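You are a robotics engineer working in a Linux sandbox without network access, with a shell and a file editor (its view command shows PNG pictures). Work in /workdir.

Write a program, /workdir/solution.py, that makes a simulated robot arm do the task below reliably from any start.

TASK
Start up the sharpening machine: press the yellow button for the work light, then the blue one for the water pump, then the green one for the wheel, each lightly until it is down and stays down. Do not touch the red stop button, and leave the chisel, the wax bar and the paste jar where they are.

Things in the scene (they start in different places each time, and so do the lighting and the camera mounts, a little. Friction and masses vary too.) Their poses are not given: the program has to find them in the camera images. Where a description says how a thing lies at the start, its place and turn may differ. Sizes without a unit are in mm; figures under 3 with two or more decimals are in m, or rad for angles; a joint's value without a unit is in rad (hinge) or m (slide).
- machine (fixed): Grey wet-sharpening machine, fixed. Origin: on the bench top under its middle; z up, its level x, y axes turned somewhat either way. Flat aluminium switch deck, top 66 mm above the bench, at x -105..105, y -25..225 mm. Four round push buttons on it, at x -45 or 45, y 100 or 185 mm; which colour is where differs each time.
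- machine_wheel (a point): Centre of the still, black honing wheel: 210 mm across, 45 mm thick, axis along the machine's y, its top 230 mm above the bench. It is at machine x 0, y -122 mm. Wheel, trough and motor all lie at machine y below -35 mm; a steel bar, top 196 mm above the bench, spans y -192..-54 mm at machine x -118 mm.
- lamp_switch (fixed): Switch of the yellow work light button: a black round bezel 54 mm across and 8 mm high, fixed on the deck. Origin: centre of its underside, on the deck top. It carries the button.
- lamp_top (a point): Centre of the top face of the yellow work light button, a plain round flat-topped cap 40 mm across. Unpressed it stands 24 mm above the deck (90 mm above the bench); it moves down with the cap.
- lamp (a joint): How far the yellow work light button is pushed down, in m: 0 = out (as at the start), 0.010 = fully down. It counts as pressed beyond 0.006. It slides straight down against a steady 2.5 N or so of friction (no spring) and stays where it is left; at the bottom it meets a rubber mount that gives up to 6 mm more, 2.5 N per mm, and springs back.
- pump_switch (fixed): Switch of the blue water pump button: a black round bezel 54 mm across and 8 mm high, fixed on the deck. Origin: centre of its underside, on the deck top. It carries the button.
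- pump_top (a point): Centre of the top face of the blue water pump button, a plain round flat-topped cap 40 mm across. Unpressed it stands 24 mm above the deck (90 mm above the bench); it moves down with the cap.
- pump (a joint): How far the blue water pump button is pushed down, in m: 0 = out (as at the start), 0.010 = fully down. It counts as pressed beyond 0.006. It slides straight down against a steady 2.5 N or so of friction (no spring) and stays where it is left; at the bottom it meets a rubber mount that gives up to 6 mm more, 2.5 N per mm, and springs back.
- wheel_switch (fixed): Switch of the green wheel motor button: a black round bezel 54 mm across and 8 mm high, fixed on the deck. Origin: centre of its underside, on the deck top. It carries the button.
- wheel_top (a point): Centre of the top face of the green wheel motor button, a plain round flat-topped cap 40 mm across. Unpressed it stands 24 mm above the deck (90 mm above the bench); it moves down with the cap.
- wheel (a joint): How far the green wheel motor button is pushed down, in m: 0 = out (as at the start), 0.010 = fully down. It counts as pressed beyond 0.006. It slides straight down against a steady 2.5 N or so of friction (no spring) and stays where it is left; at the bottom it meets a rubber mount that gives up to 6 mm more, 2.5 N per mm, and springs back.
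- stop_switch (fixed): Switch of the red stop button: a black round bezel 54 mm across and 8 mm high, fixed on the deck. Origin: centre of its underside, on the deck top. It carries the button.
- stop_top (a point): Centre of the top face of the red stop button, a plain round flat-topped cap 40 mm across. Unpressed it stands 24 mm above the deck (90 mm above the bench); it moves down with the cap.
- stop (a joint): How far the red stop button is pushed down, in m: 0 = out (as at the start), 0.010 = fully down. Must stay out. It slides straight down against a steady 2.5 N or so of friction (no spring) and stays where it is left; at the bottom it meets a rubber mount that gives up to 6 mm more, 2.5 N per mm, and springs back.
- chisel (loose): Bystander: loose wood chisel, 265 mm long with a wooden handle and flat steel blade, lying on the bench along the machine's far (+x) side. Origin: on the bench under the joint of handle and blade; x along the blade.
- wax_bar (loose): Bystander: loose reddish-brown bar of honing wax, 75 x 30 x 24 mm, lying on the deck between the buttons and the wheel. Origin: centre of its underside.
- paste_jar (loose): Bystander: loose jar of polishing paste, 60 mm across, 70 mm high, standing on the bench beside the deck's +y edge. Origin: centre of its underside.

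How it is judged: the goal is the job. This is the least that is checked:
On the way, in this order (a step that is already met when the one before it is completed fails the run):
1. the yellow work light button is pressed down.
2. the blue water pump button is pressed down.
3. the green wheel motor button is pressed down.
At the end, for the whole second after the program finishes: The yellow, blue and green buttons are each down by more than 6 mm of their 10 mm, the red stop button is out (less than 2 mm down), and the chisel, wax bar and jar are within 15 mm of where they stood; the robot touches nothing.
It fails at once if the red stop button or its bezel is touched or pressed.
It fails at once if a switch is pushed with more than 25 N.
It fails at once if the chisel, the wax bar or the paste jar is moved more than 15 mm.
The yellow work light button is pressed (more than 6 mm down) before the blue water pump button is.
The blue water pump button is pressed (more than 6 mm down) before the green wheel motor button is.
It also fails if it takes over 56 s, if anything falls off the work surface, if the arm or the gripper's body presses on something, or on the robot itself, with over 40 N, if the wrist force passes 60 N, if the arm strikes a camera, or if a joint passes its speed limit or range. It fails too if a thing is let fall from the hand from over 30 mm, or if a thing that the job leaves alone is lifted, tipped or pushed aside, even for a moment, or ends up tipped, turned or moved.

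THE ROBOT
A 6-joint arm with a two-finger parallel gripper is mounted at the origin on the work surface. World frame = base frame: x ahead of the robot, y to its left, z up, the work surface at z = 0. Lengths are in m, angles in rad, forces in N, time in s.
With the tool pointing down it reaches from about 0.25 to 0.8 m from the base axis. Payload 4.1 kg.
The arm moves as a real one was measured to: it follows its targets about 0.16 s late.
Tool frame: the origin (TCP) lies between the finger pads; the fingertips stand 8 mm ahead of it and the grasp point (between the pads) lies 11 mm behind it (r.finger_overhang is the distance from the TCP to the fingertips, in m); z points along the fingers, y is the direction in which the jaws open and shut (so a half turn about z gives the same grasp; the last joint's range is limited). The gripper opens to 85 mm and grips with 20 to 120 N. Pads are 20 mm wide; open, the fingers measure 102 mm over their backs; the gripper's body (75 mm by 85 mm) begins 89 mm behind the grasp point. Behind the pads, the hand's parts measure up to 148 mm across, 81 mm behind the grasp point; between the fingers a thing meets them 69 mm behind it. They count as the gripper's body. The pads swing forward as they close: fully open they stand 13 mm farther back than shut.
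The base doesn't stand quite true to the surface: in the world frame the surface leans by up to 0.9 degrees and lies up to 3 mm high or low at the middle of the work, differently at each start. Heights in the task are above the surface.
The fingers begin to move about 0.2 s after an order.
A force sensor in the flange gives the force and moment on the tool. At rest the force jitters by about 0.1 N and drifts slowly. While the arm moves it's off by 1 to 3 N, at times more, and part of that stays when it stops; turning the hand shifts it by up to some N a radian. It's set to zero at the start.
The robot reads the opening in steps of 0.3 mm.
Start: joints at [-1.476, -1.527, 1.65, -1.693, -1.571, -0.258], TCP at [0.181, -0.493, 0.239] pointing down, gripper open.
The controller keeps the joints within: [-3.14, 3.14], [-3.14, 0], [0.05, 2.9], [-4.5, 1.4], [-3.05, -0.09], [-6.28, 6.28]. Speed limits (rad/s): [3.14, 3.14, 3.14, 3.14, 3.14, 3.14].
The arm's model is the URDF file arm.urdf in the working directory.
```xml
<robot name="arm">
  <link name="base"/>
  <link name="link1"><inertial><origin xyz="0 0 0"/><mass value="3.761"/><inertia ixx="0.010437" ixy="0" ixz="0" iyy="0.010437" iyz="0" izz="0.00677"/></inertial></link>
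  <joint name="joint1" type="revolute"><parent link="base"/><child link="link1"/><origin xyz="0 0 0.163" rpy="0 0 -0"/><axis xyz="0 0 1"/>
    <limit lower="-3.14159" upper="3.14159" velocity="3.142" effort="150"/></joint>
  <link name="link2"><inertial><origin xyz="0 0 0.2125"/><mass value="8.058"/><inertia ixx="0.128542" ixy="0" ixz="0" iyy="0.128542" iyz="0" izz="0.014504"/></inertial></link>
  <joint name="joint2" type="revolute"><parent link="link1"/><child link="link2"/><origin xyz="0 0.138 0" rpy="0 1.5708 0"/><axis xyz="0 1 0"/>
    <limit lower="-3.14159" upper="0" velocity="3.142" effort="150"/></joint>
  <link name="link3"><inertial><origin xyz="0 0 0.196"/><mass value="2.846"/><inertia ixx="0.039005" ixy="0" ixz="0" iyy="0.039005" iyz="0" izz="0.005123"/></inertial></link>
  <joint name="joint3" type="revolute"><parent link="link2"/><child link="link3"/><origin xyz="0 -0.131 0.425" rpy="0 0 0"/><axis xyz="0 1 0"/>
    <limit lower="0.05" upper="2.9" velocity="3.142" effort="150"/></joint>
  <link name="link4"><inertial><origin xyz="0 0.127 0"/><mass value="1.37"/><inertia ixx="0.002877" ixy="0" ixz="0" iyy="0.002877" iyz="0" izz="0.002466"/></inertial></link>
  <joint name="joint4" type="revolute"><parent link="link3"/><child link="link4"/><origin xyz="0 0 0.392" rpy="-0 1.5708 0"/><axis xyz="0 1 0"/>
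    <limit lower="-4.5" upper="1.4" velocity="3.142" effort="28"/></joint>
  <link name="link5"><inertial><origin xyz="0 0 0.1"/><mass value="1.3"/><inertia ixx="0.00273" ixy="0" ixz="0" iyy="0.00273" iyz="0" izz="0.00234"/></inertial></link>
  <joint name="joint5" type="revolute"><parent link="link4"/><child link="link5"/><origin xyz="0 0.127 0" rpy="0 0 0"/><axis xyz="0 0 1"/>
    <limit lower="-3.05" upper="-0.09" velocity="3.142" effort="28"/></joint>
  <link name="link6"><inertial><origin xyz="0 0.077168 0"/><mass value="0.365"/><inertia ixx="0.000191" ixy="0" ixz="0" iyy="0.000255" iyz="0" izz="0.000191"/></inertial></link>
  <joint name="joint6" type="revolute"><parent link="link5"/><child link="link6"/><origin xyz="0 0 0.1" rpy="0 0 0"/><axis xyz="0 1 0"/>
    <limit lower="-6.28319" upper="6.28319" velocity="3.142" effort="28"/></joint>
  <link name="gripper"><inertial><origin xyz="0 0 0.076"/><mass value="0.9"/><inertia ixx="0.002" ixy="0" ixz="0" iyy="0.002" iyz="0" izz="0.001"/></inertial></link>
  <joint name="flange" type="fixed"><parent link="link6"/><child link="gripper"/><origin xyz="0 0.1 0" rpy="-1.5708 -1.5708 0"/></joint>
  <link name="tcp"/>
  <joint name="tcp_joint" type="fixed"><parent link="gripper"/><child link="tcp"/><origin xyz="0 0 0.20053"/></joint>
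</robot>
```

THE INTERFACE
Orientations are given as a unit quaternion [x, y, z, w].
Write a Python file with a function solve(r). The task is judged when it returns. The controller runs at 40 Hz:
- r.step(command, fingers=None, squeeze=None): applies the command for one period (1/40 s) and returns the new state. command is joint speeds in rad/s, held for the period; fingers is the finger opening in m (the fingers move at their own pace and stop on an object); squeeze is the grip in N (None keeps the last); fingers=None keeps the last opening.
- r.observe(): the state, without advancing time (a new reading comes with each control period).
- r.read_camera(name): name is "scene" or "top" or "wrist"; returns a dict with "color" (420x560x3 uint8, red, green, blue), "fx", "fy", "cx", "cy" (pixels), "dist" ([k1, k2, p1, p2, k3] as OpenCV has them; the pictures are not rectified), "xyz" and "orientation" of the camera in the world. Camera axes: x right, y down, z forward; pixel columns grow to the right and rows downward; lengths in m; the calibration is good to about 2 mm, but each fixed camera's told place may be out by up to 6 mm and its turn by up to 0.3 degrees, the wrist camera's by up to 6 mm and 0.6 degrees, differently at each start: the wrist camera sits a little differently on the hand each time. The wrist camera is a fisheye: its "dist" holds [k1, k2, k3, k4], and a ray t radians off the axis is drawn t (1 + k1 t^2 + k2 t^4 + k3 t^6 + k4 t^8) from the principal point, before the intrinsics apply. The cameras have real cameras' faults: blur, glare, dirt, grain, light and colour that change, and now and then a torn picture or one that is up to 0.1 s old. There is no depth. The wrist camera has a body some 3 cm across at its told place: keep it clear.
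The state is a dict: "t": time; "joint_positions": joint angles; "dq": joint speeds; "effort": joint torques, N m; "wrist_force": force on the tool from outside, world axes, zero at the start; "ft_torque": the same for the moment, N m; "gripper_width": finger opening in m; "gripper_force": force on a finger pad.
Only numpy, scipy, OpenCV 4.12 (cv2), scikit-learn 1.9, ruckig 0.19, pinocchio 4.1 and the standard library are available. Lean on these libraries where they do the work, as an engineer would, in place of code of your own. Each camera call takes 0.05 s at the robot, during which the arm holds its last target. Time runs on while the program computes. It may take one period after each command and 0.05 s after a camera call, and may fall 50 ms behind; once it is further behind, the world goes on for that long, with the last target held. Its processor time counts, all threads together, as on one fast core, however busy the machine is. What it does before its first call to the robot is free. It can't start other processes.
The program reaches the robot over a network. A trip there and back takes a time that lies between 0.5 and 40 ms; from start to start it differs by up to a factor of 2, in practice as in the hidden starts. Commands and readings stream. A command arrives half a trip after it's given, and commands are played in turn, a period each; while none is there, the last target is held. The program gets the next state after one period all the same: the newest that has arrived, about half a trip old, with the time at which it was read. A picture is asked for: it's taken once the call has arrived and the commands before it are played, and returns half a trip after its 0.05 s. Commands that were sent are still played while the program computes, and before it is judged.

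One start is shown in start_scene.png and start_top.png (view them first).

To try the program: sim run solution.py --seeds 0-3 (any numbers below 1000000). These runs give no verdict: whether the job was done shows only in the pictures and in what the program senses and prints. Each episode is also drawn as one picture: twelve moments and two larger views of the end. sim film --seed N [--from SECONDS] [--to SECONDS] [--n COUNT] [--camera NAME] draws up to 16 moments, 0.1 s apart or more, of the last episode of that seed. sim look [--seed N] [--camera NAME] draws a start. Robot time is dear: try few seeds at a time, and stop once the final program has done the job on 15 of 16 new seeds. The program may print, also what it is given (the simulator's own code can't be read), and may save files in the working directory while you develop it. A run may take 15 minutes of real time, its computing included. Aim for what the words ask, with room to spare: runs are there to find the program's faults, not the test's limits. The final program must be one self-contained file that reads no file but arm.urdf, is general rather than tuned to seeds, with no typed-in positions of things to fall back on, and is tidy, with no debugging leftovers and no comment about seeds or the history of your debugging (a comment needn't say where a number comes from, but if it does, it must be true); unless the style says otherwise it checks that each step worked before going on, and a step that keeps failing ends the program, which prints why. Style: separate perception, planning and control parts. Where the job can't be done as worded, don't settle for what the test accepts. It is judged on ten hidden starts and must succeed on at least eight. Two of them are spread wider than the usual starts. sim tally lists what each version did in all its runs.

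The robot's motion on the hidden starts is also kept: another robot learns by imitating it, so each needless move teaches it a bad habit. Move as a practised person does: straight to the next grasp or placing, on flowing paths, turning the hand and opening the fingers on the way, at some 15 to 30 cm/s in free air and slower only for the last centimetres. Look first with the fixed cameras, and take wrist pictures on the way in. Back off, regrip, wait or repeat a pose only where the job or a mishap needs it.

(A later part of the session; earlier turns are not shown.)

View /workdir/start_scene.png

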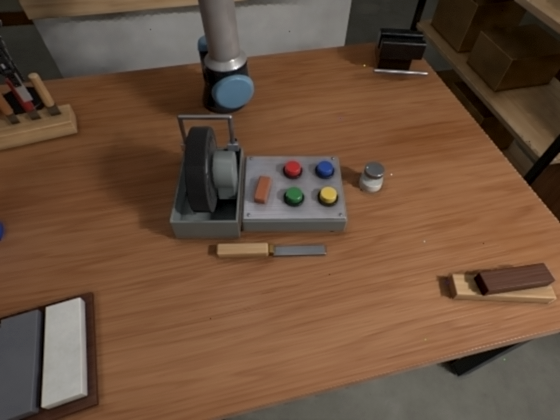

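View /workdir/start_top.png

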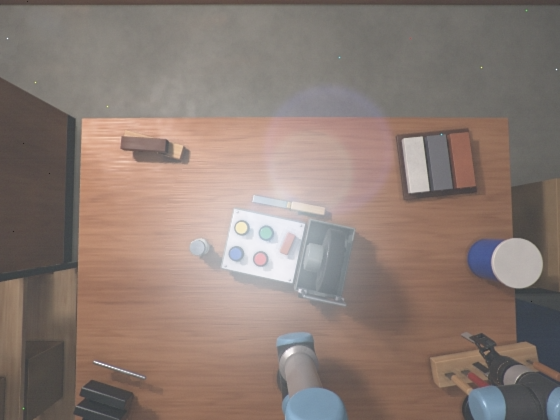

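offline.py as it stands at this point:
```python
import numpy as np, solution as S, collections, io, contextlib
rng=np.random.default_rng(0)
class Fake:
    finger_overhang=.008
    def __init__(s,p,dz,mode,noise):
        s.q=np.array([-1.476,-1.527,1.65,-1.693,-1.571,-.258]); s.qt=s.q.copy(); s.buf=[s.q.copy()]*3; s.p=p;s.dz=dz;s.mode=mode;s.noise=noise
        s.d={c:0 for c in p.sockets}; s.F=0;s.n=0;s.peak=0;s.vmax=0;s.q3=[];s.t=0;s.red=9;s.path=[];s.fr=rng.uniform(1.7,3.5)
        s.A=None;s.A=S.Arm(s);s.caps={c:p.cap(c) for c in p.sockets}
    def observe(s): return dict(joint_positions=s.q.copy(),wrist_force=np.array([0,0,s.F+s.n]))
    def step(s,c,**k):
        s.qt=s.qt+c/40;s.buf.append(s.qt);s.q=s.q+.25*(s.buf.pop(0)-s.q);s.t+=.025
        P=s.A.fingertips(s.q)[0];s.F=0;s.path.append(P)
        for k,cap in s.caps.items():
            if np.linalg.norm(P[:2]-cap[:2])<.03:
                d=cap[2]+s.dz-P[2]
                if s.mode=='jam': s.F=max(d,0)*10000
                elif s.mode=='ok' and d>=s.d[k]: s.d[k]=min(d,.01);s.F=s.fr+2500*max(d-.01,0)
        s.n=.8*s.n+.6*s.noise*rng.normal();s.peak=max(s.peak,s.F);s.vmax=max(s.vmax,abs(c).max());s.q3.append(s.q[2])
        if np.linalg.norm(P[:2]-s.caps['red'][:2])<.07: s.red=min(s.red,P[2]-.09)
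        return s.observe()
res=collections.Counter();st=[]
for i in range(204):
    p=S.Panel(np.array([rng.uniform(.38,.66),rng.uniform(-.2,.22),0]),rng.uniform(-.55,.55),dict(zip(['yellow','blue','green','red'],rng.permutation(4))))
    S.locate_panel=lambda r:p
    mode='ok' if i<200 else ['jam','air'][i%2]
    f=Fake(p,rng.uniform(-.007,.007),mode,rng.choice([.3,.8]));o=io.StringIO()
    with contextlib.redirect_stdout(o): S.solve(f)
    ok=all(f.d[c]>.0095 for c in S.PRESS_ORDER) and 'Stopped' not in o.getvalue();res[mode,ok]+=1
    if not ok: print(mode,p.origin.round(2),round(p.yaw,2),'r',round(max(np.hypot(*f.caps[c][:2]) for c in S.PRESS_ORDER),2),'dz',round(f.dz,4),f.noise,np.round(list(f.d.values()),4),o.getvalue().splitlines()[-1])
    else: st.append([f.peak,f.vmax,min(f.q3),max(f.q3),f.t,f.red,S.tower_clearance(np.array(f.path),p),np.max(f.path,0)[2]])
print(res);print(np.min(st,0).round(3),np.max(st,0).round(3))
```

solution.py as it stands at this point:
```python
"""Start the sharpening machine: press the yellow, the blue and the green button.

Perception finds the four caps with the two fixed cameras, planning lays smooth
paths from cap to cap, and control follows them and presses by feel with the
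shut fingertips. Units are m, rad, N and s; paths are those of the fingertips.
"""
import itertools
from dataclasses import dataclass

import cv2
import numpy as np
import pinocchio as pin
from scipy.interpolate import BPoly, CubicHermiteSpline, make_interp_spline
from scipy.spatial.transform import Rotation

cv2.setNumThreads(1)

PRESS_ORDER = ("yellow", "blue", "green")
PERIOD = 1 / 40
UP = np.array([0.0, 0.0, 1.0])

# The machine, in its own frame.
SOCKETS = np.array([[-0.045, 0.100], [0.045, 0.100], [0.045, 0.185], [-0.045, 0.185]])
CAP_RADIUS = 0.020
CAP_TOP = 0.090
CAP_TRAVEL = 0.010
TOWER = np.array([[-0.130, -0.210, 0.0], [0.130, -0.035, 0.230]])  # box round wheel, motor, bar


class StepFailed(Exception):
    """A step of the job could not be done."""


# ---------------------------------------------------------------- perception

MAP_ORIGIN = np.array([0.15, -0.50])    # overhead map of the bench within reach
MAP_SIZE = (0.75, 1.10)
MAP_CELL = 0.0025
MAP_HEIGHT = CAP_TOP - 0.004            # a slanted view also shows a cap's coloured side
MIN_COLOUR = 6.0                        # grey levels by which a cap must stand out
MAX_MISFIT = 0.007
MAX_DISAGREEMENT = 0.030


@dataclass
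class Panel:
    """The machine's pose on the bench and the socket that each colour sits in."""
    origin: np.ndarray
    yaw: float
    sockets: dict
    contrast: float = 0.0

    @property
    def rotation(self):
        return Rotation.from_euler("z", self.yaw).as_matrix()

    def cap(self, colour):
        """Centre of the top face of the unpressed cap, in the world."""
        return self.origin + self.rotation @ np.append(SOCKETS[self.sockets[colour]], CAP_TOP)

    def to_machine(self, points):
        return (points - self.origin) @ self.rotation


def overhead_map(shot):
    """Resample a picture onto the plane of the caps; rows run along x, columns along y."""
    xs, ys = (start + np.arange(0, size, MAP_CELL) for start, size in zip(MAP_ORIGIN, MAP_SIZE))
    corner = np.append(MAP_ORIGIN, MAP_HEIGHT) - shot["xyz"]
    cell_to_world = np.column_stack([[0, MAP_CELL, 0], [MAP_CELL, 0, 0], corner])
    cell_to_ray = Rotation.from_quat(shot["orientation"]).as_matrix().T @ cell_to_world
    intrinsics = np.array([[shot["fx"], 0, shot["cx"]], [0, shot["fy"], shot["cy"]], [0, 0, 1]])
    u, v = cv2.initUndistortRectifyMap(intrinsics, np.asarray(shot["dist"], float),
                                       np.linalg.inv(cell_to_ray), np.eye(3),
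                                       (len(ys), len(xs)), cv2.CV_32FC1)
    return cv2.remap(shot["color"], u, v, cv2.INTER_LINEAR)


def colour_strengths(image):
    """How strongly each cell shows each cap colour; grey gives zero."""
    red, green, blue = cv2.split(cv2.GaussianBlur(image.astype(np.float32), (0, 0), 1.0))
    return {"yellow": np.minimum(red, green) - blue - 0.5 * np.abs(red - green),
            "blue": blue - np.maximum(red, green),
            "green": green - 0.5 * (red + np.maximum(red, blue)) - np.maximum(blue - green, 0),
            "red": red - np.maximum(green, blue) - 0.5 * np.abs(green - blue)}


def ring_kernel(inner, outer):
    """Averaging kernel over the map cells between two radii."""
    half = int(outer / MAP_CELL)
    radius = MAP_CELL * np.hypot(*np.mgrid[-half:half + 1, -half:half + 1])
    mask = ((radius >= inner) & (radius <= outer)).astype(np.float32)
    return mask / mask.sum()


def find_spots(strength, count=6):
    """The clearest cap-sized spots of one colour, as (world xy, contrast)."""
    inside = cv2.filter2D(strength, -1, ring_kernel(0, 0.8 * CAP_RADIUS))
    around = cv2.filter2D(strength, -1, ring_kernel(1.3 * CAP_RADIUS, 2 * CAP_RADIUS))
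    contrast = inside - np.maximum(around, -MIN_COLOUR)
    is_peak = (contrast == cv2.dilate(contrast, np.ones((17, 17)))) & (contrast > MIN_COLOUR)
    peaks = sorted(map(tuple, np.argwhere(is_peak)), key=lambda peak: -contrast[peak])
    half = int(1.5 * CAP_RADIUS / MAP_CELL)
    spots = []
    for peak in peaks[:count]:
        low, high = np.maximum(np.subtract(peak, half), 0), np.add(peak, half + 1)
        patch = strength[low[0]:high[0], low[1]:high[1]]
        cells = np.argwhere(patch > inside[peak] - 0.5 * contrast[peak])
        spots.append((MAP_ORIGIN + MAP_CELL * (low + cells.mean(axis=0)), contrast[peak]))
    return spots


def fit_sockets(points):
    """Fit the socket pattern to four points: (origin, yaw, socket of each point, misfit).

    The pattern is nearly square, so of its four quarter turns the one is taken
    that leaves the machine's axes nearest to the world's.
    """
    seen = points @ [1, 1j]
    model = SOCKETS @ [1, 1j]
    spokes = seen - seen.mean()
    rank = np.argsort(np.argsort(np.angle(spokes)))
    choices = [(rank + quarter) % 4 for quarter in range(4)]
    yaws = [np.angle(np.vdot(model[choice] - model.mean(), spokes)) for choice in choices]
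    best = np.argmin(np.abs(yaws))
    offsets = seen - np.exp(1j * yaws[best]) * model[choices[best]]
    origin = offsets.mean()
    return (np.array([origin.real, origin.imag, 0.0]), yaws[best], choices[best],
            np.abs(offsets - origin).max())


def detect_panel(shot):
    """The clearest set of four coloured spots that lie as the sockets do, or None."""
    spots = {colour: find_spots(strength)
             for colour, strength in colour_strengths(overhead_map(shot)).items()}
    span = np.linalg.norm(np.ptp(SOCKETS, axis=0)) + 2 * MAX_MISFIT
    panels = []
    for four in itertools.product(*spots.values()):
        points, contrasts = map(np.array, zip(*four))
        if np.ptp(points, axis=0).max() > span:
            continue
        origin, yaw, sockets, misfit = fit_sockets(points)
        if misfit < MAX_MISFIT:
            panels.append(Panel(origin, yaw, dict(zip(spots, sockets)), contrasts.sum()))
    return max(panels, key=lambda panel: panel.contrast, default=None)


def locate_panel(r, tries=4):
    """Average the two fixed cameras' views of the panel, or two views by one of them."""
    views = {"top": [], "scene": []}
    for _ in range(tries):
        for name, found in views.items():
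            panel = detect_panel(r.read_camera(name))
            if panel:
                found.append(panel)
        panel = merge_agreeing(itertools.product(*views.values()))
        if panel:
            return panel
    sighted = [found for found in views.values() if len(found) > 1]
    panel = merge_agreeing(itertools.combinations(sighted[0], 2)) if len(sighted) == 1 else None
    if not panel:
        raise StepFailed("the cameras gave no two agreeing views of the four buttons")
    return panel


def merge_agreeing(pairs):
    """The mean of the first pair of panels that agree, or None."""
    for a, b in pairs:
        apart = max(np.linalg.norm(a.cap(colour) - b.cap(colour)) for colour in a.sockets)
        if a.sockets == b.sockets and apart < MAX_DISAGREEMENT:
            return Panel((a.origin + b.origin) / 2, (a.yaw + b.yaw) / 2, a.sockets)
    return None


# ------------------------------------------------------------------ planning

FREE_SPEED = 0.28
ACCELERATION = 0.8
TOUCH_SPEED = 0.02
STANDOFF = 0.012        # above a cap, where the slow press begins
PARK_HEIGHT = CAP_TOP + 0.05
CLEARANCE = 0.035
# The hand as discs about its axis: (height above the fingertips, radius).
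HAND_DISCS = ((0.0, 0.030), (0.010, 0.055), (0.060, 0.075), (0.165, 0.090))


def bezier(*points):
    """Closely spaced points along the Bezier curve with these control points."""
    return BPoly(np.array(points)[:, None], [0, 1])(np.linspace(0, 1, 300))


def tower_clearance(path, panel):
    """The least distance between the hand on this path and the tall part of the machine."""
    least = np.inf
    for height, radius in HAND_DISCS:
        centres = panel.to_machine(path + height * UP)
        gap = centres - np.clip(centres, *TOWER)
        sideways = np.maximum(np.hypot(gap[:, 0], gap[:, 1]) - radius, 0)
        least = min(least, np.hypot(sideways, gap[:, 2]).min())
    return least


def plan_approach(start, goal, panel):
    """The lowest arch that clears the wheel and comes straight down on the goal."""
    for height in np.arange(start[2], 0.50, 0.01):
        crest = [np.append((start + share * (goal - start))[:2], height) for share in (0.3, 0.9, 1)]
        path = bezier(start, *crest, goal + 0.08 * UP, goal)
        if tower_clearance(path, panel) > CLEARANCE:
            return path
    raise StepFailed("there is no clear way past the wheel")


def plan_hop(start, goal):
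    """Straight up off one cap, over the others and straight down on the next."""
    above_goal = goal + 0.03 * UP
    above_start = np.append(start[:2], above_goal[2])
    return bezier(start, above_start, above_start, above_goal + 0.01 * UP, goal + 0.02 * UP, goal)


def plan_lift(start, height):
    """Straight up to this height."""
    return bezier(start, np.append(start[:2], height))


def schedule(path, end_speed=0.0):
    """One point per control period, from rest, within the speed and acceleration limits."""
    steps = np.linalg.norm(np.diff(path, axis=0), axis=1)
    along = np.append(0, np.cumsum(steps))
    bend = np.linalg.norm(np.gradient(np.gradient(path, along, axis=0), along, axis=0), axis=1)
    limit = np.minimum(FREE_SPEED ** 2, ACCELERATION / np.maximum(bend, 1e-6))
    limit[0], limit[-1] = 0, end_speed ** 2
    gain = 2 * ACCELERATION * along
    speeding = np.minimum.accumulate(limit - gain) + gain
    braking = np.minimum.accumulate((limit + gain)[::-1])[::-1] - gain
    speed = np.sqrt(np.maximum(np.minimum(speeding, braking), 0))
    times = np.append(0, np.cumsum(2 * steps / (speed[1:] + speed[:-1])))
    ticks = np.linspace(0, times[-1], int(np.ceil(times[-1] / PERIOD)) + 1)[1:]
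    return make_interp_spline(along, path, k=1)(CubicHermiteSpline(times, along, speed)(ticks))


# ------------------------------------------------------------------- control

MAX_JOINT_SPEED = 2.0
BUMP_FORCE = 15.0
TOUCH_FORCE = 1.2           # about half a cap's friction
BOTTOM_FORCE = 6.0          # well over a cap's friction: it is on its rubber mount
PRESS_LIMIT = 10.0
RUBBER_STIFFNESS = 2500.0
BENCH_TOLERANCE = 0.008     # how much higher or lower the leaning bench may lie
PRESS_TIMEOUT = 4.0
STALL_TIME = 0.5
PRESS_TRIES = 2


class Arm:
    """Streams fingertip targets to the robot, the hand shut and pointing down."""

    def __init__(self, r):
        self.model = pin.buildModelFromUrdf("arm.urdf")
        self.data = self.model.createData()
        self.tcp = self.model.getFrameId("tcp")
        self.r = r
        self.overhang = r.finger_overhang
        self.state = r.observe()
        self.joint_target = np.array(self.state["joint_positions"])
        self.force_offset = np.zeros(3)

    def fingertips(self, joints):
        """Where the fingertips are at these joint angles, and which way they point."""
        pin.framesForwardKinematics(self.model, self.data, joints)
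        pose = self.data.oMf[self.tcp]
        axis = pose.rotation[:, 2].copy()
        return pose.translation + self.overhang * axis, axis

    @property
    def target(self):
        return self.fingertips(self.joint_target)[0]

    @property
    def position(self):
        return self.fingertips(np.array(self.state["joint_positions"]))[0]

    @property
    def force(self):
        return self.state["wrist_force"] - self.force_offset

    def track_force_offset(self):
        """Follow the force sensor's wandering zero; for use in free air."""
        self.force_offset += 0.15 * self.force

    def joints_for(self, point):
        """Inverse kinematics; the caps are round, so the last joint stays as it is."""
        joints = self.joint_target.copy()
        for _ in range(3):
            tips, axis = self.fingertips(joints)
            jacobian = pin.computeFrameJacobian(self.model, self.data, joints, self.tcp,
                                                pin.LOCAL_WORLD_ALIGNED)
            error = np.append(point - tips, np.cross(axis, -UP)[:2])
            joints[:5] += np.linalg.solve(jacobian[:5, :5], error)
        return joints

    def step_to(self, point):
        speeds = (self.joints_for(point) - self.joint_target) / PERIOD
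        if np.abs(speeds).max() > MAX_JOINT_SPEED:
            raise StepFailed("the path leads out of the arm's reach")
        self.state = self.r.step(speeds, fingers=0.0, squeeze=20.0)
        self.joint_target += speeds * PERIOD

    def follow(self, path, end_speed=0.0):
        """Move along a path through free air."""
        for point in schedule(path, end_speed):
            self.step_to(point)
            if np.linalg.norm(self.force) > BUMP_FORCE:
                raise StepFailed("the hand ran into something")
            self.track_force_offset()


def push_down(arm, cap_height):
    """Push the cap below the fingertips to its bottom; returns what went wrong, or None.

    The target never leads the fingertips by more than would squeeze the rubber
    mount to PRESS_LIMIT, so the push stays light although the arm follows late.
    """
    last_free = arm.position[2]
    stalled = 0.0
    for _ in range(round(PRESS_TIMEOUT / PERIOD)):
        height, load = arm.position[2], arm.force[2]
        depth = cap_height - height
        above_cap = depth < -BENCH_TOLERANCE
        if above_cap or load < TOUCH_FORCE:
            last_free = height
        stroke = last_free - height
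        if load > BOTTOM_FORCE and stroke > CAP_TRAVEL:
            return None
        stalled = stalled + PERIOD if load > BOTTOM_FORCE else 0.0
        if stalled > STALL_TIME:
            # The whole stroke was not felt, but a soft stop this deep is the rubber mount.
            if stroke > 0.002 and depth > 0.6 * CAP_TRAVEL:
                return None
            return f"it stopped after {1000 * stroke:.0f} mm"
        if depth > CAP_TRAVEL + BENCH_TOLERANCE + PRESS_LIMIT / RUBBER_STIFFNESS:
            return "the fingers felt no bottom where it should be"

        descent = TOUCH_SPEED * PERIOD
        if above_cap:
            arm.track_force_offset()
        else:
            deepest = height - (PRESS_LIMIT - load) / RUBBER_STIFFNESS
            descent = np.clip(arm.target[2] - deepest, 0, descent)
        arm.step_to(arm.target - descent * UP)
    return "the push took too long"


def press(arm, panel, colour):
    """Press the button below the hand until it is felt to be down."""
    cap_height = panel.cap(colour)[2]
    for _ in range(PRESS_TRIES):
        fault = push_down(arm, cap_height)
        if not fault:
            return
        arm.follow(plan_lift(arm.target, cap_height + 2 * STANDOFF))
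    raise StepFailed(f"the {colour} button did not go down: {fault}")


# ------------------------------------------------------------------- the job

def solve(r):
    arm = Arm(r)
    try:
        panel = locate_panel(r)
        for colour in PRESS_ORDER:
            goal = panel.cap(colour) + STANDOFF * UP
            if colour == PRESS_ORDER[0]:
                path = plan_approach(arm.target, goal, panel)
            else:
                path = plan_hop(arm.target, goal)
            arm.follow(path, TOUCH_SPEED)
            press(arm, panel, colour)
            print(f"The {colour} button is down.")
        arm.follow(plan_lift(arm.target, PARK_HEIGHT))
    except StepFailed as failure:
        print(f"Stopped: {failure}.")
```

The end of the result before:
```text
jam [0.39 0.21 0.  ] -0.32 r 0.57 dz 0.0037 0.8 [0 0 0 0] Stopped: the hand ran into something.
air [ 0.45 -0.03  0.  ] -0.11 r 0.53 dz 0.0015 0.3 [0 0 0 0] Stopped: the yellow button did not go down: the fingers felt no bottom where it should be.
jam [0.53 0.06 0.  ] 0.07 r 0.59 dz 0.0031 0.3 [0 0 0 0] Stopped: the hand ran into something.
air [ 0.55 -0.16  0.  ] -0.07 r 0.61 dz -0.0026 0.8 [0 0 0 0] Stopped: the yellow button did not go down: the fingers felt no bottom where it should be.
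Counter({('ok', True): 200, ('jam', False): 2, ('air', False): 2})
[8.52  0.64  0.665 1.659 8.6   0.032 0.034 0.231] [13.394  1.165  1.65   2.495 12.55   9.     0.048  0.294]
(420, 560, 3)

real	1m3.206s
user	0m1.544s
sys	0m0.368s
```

```bash
cd /workdir; python3 - <<'E'
s=open('solution.py').read()
s=s.replace('''            self.track_force_offset()


def push_down''','''            self.track_force_offset()

    def lift_to(self, height):
        """Rise to this height if below it, off whatever the fingers rest on."""
        if self.target[2] < height - 0.001:
            for point in schedule(plan_lift(self.target, height)):
                self.step_to(point)


def push_down''')
s=s.replace("arm.follow(plan_lift(arm.target, cap_height + 2 * STANDOFF))","arm.lift_to(cap_height + 2 * STANDOFF)")
s=s.replace("        arm.follow(plan_lift(arm.target, PARK_HEIGHT))\n","")+"    arm.lift_to(PARK_HEIGHT)\n"
s=s.replace('''            for point in schedule(plan_lift(self.target, height)):
                self.step_to(point)
''','''            for point in schedule(plan_lift(self.target, height)):
                self.step_to(point)
            for _ in range(round(ARM_LAG / PERIOD)):
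                self.step_to(self.target)
''').replace("MAX_JOINT_SPEED = 2.0\n","MAX_JOINT_SPEED = 2.0\nARM_LAG = 0.2               # the network's share included\n")
s=s.replace("if stalled > STALL_TIME:","if stalled > STALL_TIME or load > BUMP_FORCE:")
open('solution.py','w').write(s)
E
python3 offline.py
cat > tl.py <<'E'
import pickle,glob,cv2,numpy as np
from solution import *
d=pickle.load(open('data/cap_5115708.pkl','rb'));T=[]
rng=np.random.default_rng(0);bad=miss=0
for s in range(100,130):
    P=[];t=[]
    for n in('top','scene'):
        sh=dict(d[n]);sh['color']=cv2.imread(f'data/look_{s}_{n}.png')[...,::-1].copy();p=detect_panel(sh);P.append(p)
        m=overhead_map(sh)
        if p:
            box=np.array([[TOWER[i,0],TOWER[j,1],0] for i,j in((0,0),(1,0),(1,1),(0,1))])@p.rotation.T+p.origin
            cv2.polylines(m,[((box[:,:2]-MAP_ORIGIN)/MAP_CELL)[:,::-1].astype(np.int32)],True,(0,255,255))
            for k in p.sockets:
                a,b=(p.cap(k)[:2]-MAP_ORIGIN)/MAP_CELL;cv2.putText(m,k[0],(int(b)-4,int(a)+4),0,.45,(0,0,0))
            c0=sh['color']
            for k in range(4):
                g=rng.uniform(0,.6);im=(c0*(1-g)+255*g)*rng.uniform(.87,1.13,3)*rng.uniform(.5,1.2)+rng.normal(0,8,c0.shape)
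                sh['color']=im.clip(0,255).astype(np.uint8);q=detect_panel(sh)
                if not q: miss+=1;print('  miss',round(g,2))
                elif q.sockets!=p.sockets or np.linalg.norm(q.cap('blue')-p.cap('blue'))>.005: bad+=1;print('  bad',round(g,2))
        if n=='top':T.append(m)
    print(s,[(p.origin[:2].round(2).tolist(),round(np.degrees(p.yaw)),round(p.contrast)) if p else None for p in P],all(P) and P[0].sockets==P[1].sockets)
print(miss,bad)
cv2.imwrite('m.png',np.vstack([np.hstack(T[i:i+5]) for i in range(0,30,5)])[...,::-1])
E
python3 tl.py
```

View /workdir/m.png

```text
jam [ 0.55 -0.04  0.  ] 0.09 r 0.6 dz 0.0022 0.8 [0 0 0 0] Stopped: the yellow button did not go down: it stopped after 3 mm.
air [ 0.42 -0.05  0.  ] 0.25 r 0.44 dz 0.0039 0.8 [0 0 0 0] Stopped: the yellow button did not go down: the fingers felt no bottom where it should be.
jam [0.55 0.03 0.  ] -0.45 r 0.69 dz -0.0039 0.8 [0 0 0 0] Stopped: the hand ran into something.
air [ 0.54 -0.09  0.  ] -0.34 r 0.61 dz 0.0004 0.3 [0 0 0 0] Stopped: the yellow button did not go down: the fingers felt no bottom where it should be.
Counter({('ok', True): 200, ('jam', False): 2, ('air', False): 2})
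[8.25  0.639 0.825 1.679 8.9   0.032 0.034 0.231] [13.008  1.281  1.65   2.468 12.85   9.     0.048  0.294]
  miss 0.55
100 [([0.57, 0.02], -24, 401), ([0.6, -0.0], -24, 217)] True
101 [([0.56, -0.07], 1, 308), ([0.58, -0.06], -1, 356)] True
  miss 0.54
  miss 0.16
  miss 0.44
102 [([0.47, -0.08], -10, 281), ([0.5, -0.11], -8, 253)] True
  miss 0.53
  miss 0.59
  miss 0.54
103 [([0.57, -0.11], -13, 282), ([0.58, -0.13], -13, 371)] True
104 [([0.5, -0.0], -23, 365), ([0.49, -0.01], -23, 272)] True
  miss 0.34
  miss 0.39
105 [([0.59, 0.08], -7, 278), ([0.61, 0.09], -6, 348)] True
106 [([0.52, -0.01], -1, 316), ([0.53, 0.0], 0, 357)] True
107 [([0.57, -0.0], 31, 387), ([0.56, -0.01], 33, 293)] True
108 [([0.51, -0.05], 11, 260), ([0.55, -0.03], 10, 380)] True
109 [([0.48, 0.06], -25, 368), ([0.49, 0.06], -25, 380)] True
  miss 0.44
  miss 0.45
110 [([0.51, -0.05], -9, 373), ([0.55, -0.04], -6, 366)] True
  miss 0.4
  miss 0.54
111 [([0.51, -0.08], 17, 279), ([0.53, -0.07], 14, 268)] True
  miss 0.41
112 [([0.62, -0.05], -6, 312), ([0.6, -0.03], -8, 307)] True
  miss 0.24
  miss 0.35
  miss 0.45
113 [([0.53, 0.01], 30, 330), ([0.59, 0.03], 26, 247)] True
  miss 0.59
  miss 0.41
114 [([0.46, -0.07], -19, 347), ([0.47, -0.07], -16, 301)] True
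  miss 0.25
115 [([0.54, 0.04], -1, 178), ([0.57, 0.03], 0, 352)] True
  miss 0.58
  miss 0.44
  miss 0.58
  miss 0.46
116 [([0.66, 0.1], 25, 72), ([0.67, 0.08], 24, 318)] True
117 [([0.49, -0.02], -18, 322), ([0.54, -0.01], -18, 344)] True
  miss 0.25
  miss 0.56
118 [([0.54, 0.08], 5, 299), ([0.54, 0.12], -1, 336)] True
  miss 0.52
  miss 0.57
119 [([0.5, 0.09], 21, 235), ([0.51, 0.13], 19, 200)] True
  miss 0.3
  miss 0.13
120 [([0.44, -0.17], -11, 240), ([0.46, -0.17], -9, 310)] True
121 [([0.49, -0.1], -2, 348), ([0.53, -0.1], -5, 339)] True
  miss 0.5
  miss 0.55
  miss 0.52
122 [([0.54, -0.12], -20, 292), ([0.55, -0.09], -22, 336)] True
  miss 0.29
123 [([0.63, -0.15], -1, 235), ([0.67, -0.16], 3, 293)] True
124 [([0.51, 0.05], 28, 373), ([0.53, 0.09], 29, 276)] True
  miss 0.3
  miss 0.52
  miss 0.22
125 [([0.56, 0.07], 17, 144), ([0.58, 0.09], 16, 388)] True
  miss 0.44
  miss 0.47
126 [([0.67, 0.11], 24, 304), ([0.66, 0.13], 22, 191)] True
127 [([0.59, -0.13], 13, 258), ([0.66, -0.13], 17, 168)] True
  miss 0.6
  miss 0.57
128 [([0.51, -0.05], -3, 364), ([0.49, -0.04], -3, 193)] True
  miss 0.24
  miss 0.57
129 [([0.63, -0.14], 11, 308), ([0.66, -0.13], 10, 237)] True
43 0
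```

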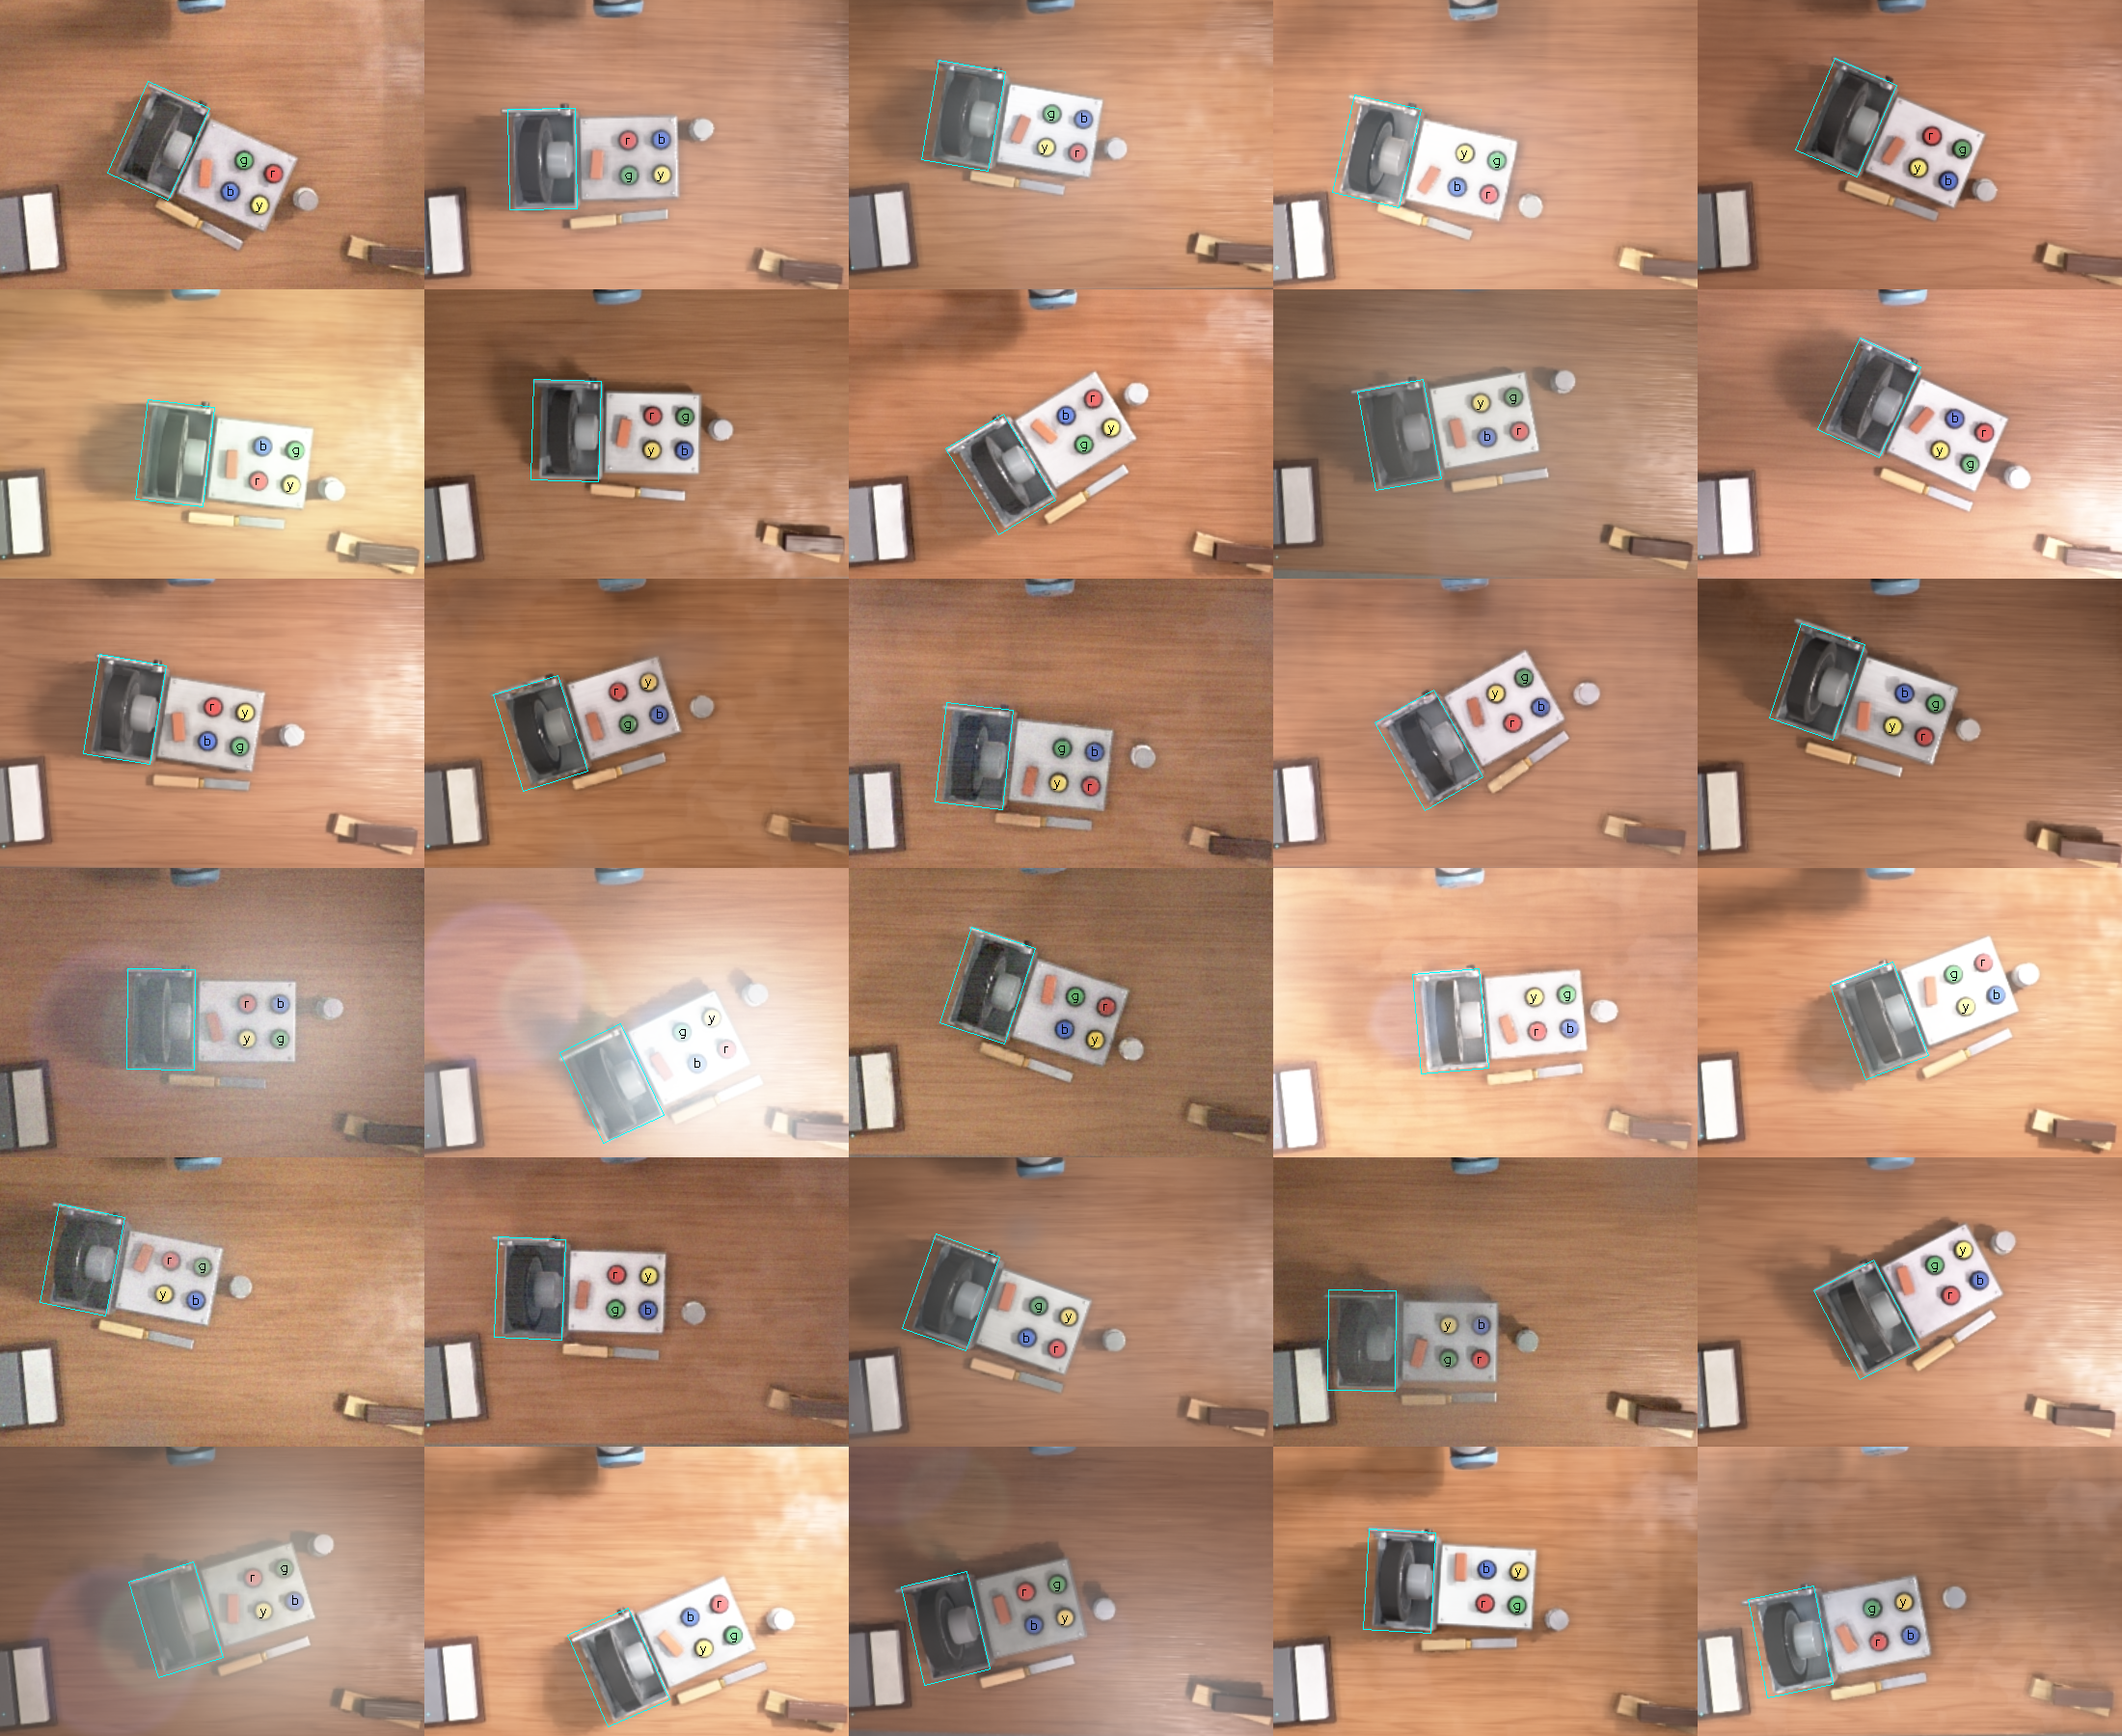

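```bash
cd /workdir; python3 - <<'E'
s=open('solution.py').read()
a=s.index("def fit_sockets");b=s.index("def locate_panel")
s=s[:a]+'''def fit_sockets(points, colours):
    """The panels whose sockets match four points; the pattern is nearly square, so up to four."""
    seen = points @ [1, 1j]
    model = SOCKETS @ [1, 1j]
    spokes = seen - seen.mean()
    rank = np.argsort(np.argsort(np.angle(spokes)))
    panels = []
    for quarter in range(4):
        sockets = (rank + quarter) % 4
        yaw = np.angle(np.vdot(model[sockets] - model.mean(), spokes))
        origins = seen - np.exp(1j * yaw) * model[sockets]
        origin = origins.mean()
        if abs(yaw) < MAX_YAW and np.abs(origins - origin).max() < MAX_MISFIT:
            panels.append(Panel(np.array([origin.real, origin.imag, 0.0]), yaw,
                                dict(zip(colours, sockets))))
    return panels


def wheel_evidence(image, panel):
    """How much lighter the deck is than the wheel, where this panel has them.

    The blue channel is used, in which the wooden bench cannot pass for the deck.
    """
    def level(y_range):
        local = np.array(list(itertools.product(np.linspace(-0.09, 0.09, 13),
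                                                np.linspace(*y_range, 5), [0.0])))
        cells = ((panel.to_world(local)[:, :2] - MAP_ORIGIN) / MAP_CELL).T
        return np.median(map_coordinates(image[..., 2], cells, order=0, mode="nearest"))

    return level(BARE_DECK_Y) - level(WHEEL_Y)


def detect_panel(shot):
    """The panel from the clearest four coloured spots that lie as the sockets do, or None."""
    image = overhead_map(shot)
    spots = {colour: find_spots(strength) for colour, strength in colour_strengths(image).items()}
    span = np.linalg.norm(np.ptp(SOCKETS, axis=0)) + 2 * MAX_MISFIT
    for four in sorted(itertools.product(*spots.values()),
                       key=lambda four: -sum(contrast for _, contrast in four)):
        points = np.array([point for point, _ in four])
        if np.ptp(points, axis=0).max() < span and (panels := fit_sockets(points, spots)):
            return max(panels, key=lambda panel: wheel_evidence(image, panel))
    return None


'''+s[b:]
s=s.replace("    contrast: float = 0.0\n","")
s=s.replace('''        return self.origin + self.rotation @ np.append(SOCKETS[self.sockets[colour]], CAP_TOP)
''','''        return self.to_world(np.append(SOCKETS[self.sockets[colour]], CAP_TOP))

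    def to_world(self, points):
        return points @ self.rotation.T + self.origin
''')
s=s.replace("MAX_MISFIT = 0.007\n","MAX_MISFIT = 0.007\nMAX_YAW = np.radians(65)\n")
s=s.replace("TOWER = ","BARE_DECK_Y = (-0.020, 0.050)\nWHEEL_Y = (-0.144, -0.100)\nTOWER = ")
s=s.replace("from scipy.spatial","from scipy.ndimage import map_coordinates\nfrom scipy.spatial")
s=s.replace("np.maximum(around, -MIN_COLOUR)","np.maximum(around, -MAX_CAST)").replace("MAX_MISFIT = 0.007\n","MAX_CAST = 30.0                         # grey levels by which the light may tint the deck\nMAX_MISFIT = 0.007\n")
s=s.replace("tries=4","tries=3")
open('solution.py','w').write(s)
E
for c in 15 30 45; do sed "s/^from solution import \*/from solution import *\nimport solution;solution.MAX_CAST=$c/" tl.py > tl2.py; python3 tl2.py > o.txt; echo $c $(grep -c True o.txt) $(tail -1 o.txt); done
cat > t3.py <<'E'
import pickle,cv2,numpy as np,solution as S
d=pickle.load(open('data/cap_5115708.pkl','rb'));S.MAX_YAW=4;S.MAX_MISFIT=.009
w=S.wheel_evidence
for n in('top','scene'):
  out=[]
  for s in range(100,130):
    L=[]
    S.wheel_evidence=lambda i,p:(L.append((abs(p.yaw),w(i,p))),L[-1][1])[1]
    sh=dict(d[n]);sh['color']=cv2.imread(f'data/look_{s}_{n}.png')[...,::-1].copy();S.detect_panel(sh);L.sort();out.append(int(L[0][1]-max(e for _,e in L[1:])))
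  print(n,out)
E
python3 t3.py
sed -i 's/uniform(.38,.66),rng.uniform(-.2,.22),0\]),rng.uniform(-.55,.55)/uniform(.40,.72),rng.uniform(-.22,.2),0]),rng.uniform(-.8,.8)/' offline.py; python3 offline.py
```

```text
15 0 miss 0.55
30 0 miss 0.55
45 0 miss 0.55
ok [0.7  0.19 0.  ] -0.52 r 0.89 dz 0.0028 0.8 [0.01 0.01 0.   0.  ] Stopped: the path leads out of the arm's reach.
jam [0.58 0.02 0.  ] 0.11 r 0.64 dz 0.0012 0.8 [0 0 0 0] Stopped: the yellow button did not go down: it stopped after 2 mm.
air [0.47 0.18 0.  ] 0.18 r 0.61 dz 0.0006 0.3 [0 0 0 0] Stopped: the yellow button did not go down: the fingers felt no bottom where it should be.
jam [ 0.46 -0.21  0.  ] -0.59 r 0.61 dz 0.0006 0.8 [0 0 0 0] Stopped: the yellow button did not go down: it stopped after 2 mm.
air [0.58 0.07 0.  ] 0.44 r 0.61 dz 0.0026 0.8 [0 0 0 0] Stopped: the yellow button did not go down: the fingers felt no bottom where it should be.
Counter({('ok', True): 199, ('jam', False): 2, ('air', False): 2, ('ok', False): 1})
[8.168 0.584 0.196 1.651 8.8   0.032 0.034 0.231] [13.19   1.888  1.65   2.527 13.     9.     0.049  0.294]
Traceback (most recent call last):
  File "/workdir/tl2.py", line 23, in <module>
    print(s,[(p.origin[:2].round(2).tolist(),round(np.degrees(p.yaw)),round(p.contrast)) if p else None for p in P],all(P) and P[0].sockets==P[1].sockets)
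                                                                            ^^^^^^^^^^
AttributeError: 'Panel' object has no attribute 'contrast'
Traceback (most recent call last):
  File "/workdir/tl2.py", line 23, in <module>
    print(s,[(p.origin[:2].round(2).tolist(),round(np.degrees(p.yaw)),round(p.contrast)) if p else None for p in P],all(P) and P[0].sockets==P[1].sockets)
                                                                            ^^^^^^^^^^
AttributeError: 'Panel' object has no attribute 'contrast'
Traceback (most recent call last):
  File "/workdir/tl2.py", line 23, in <module>
    print(s,[(p.origin[:2].round(2).tolist(),round(np.degrees(p.yaw)),round(p.contrast)) if p else None for p in P],all(P) and P[0].sockets==P[1].sockets)
                                                                            ^^^^^^^^^^
AttributeError: 'Panel' object has no attribute 'contrast'
Traceback (most recent call last):
  File "/workdir/t3.py", line 9, in <module>
    sh=dict(d[n]);sh['color']=cv2.imread(f'data/look_{s}_{n}.png')[...,::-1].copy();S.detect_panel(sh);L.sort();out.append(int(L[0][1]-max(e for _,e in L[1:])))
                                                                                                                               ~^^^
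IndexError: list index out of range
```

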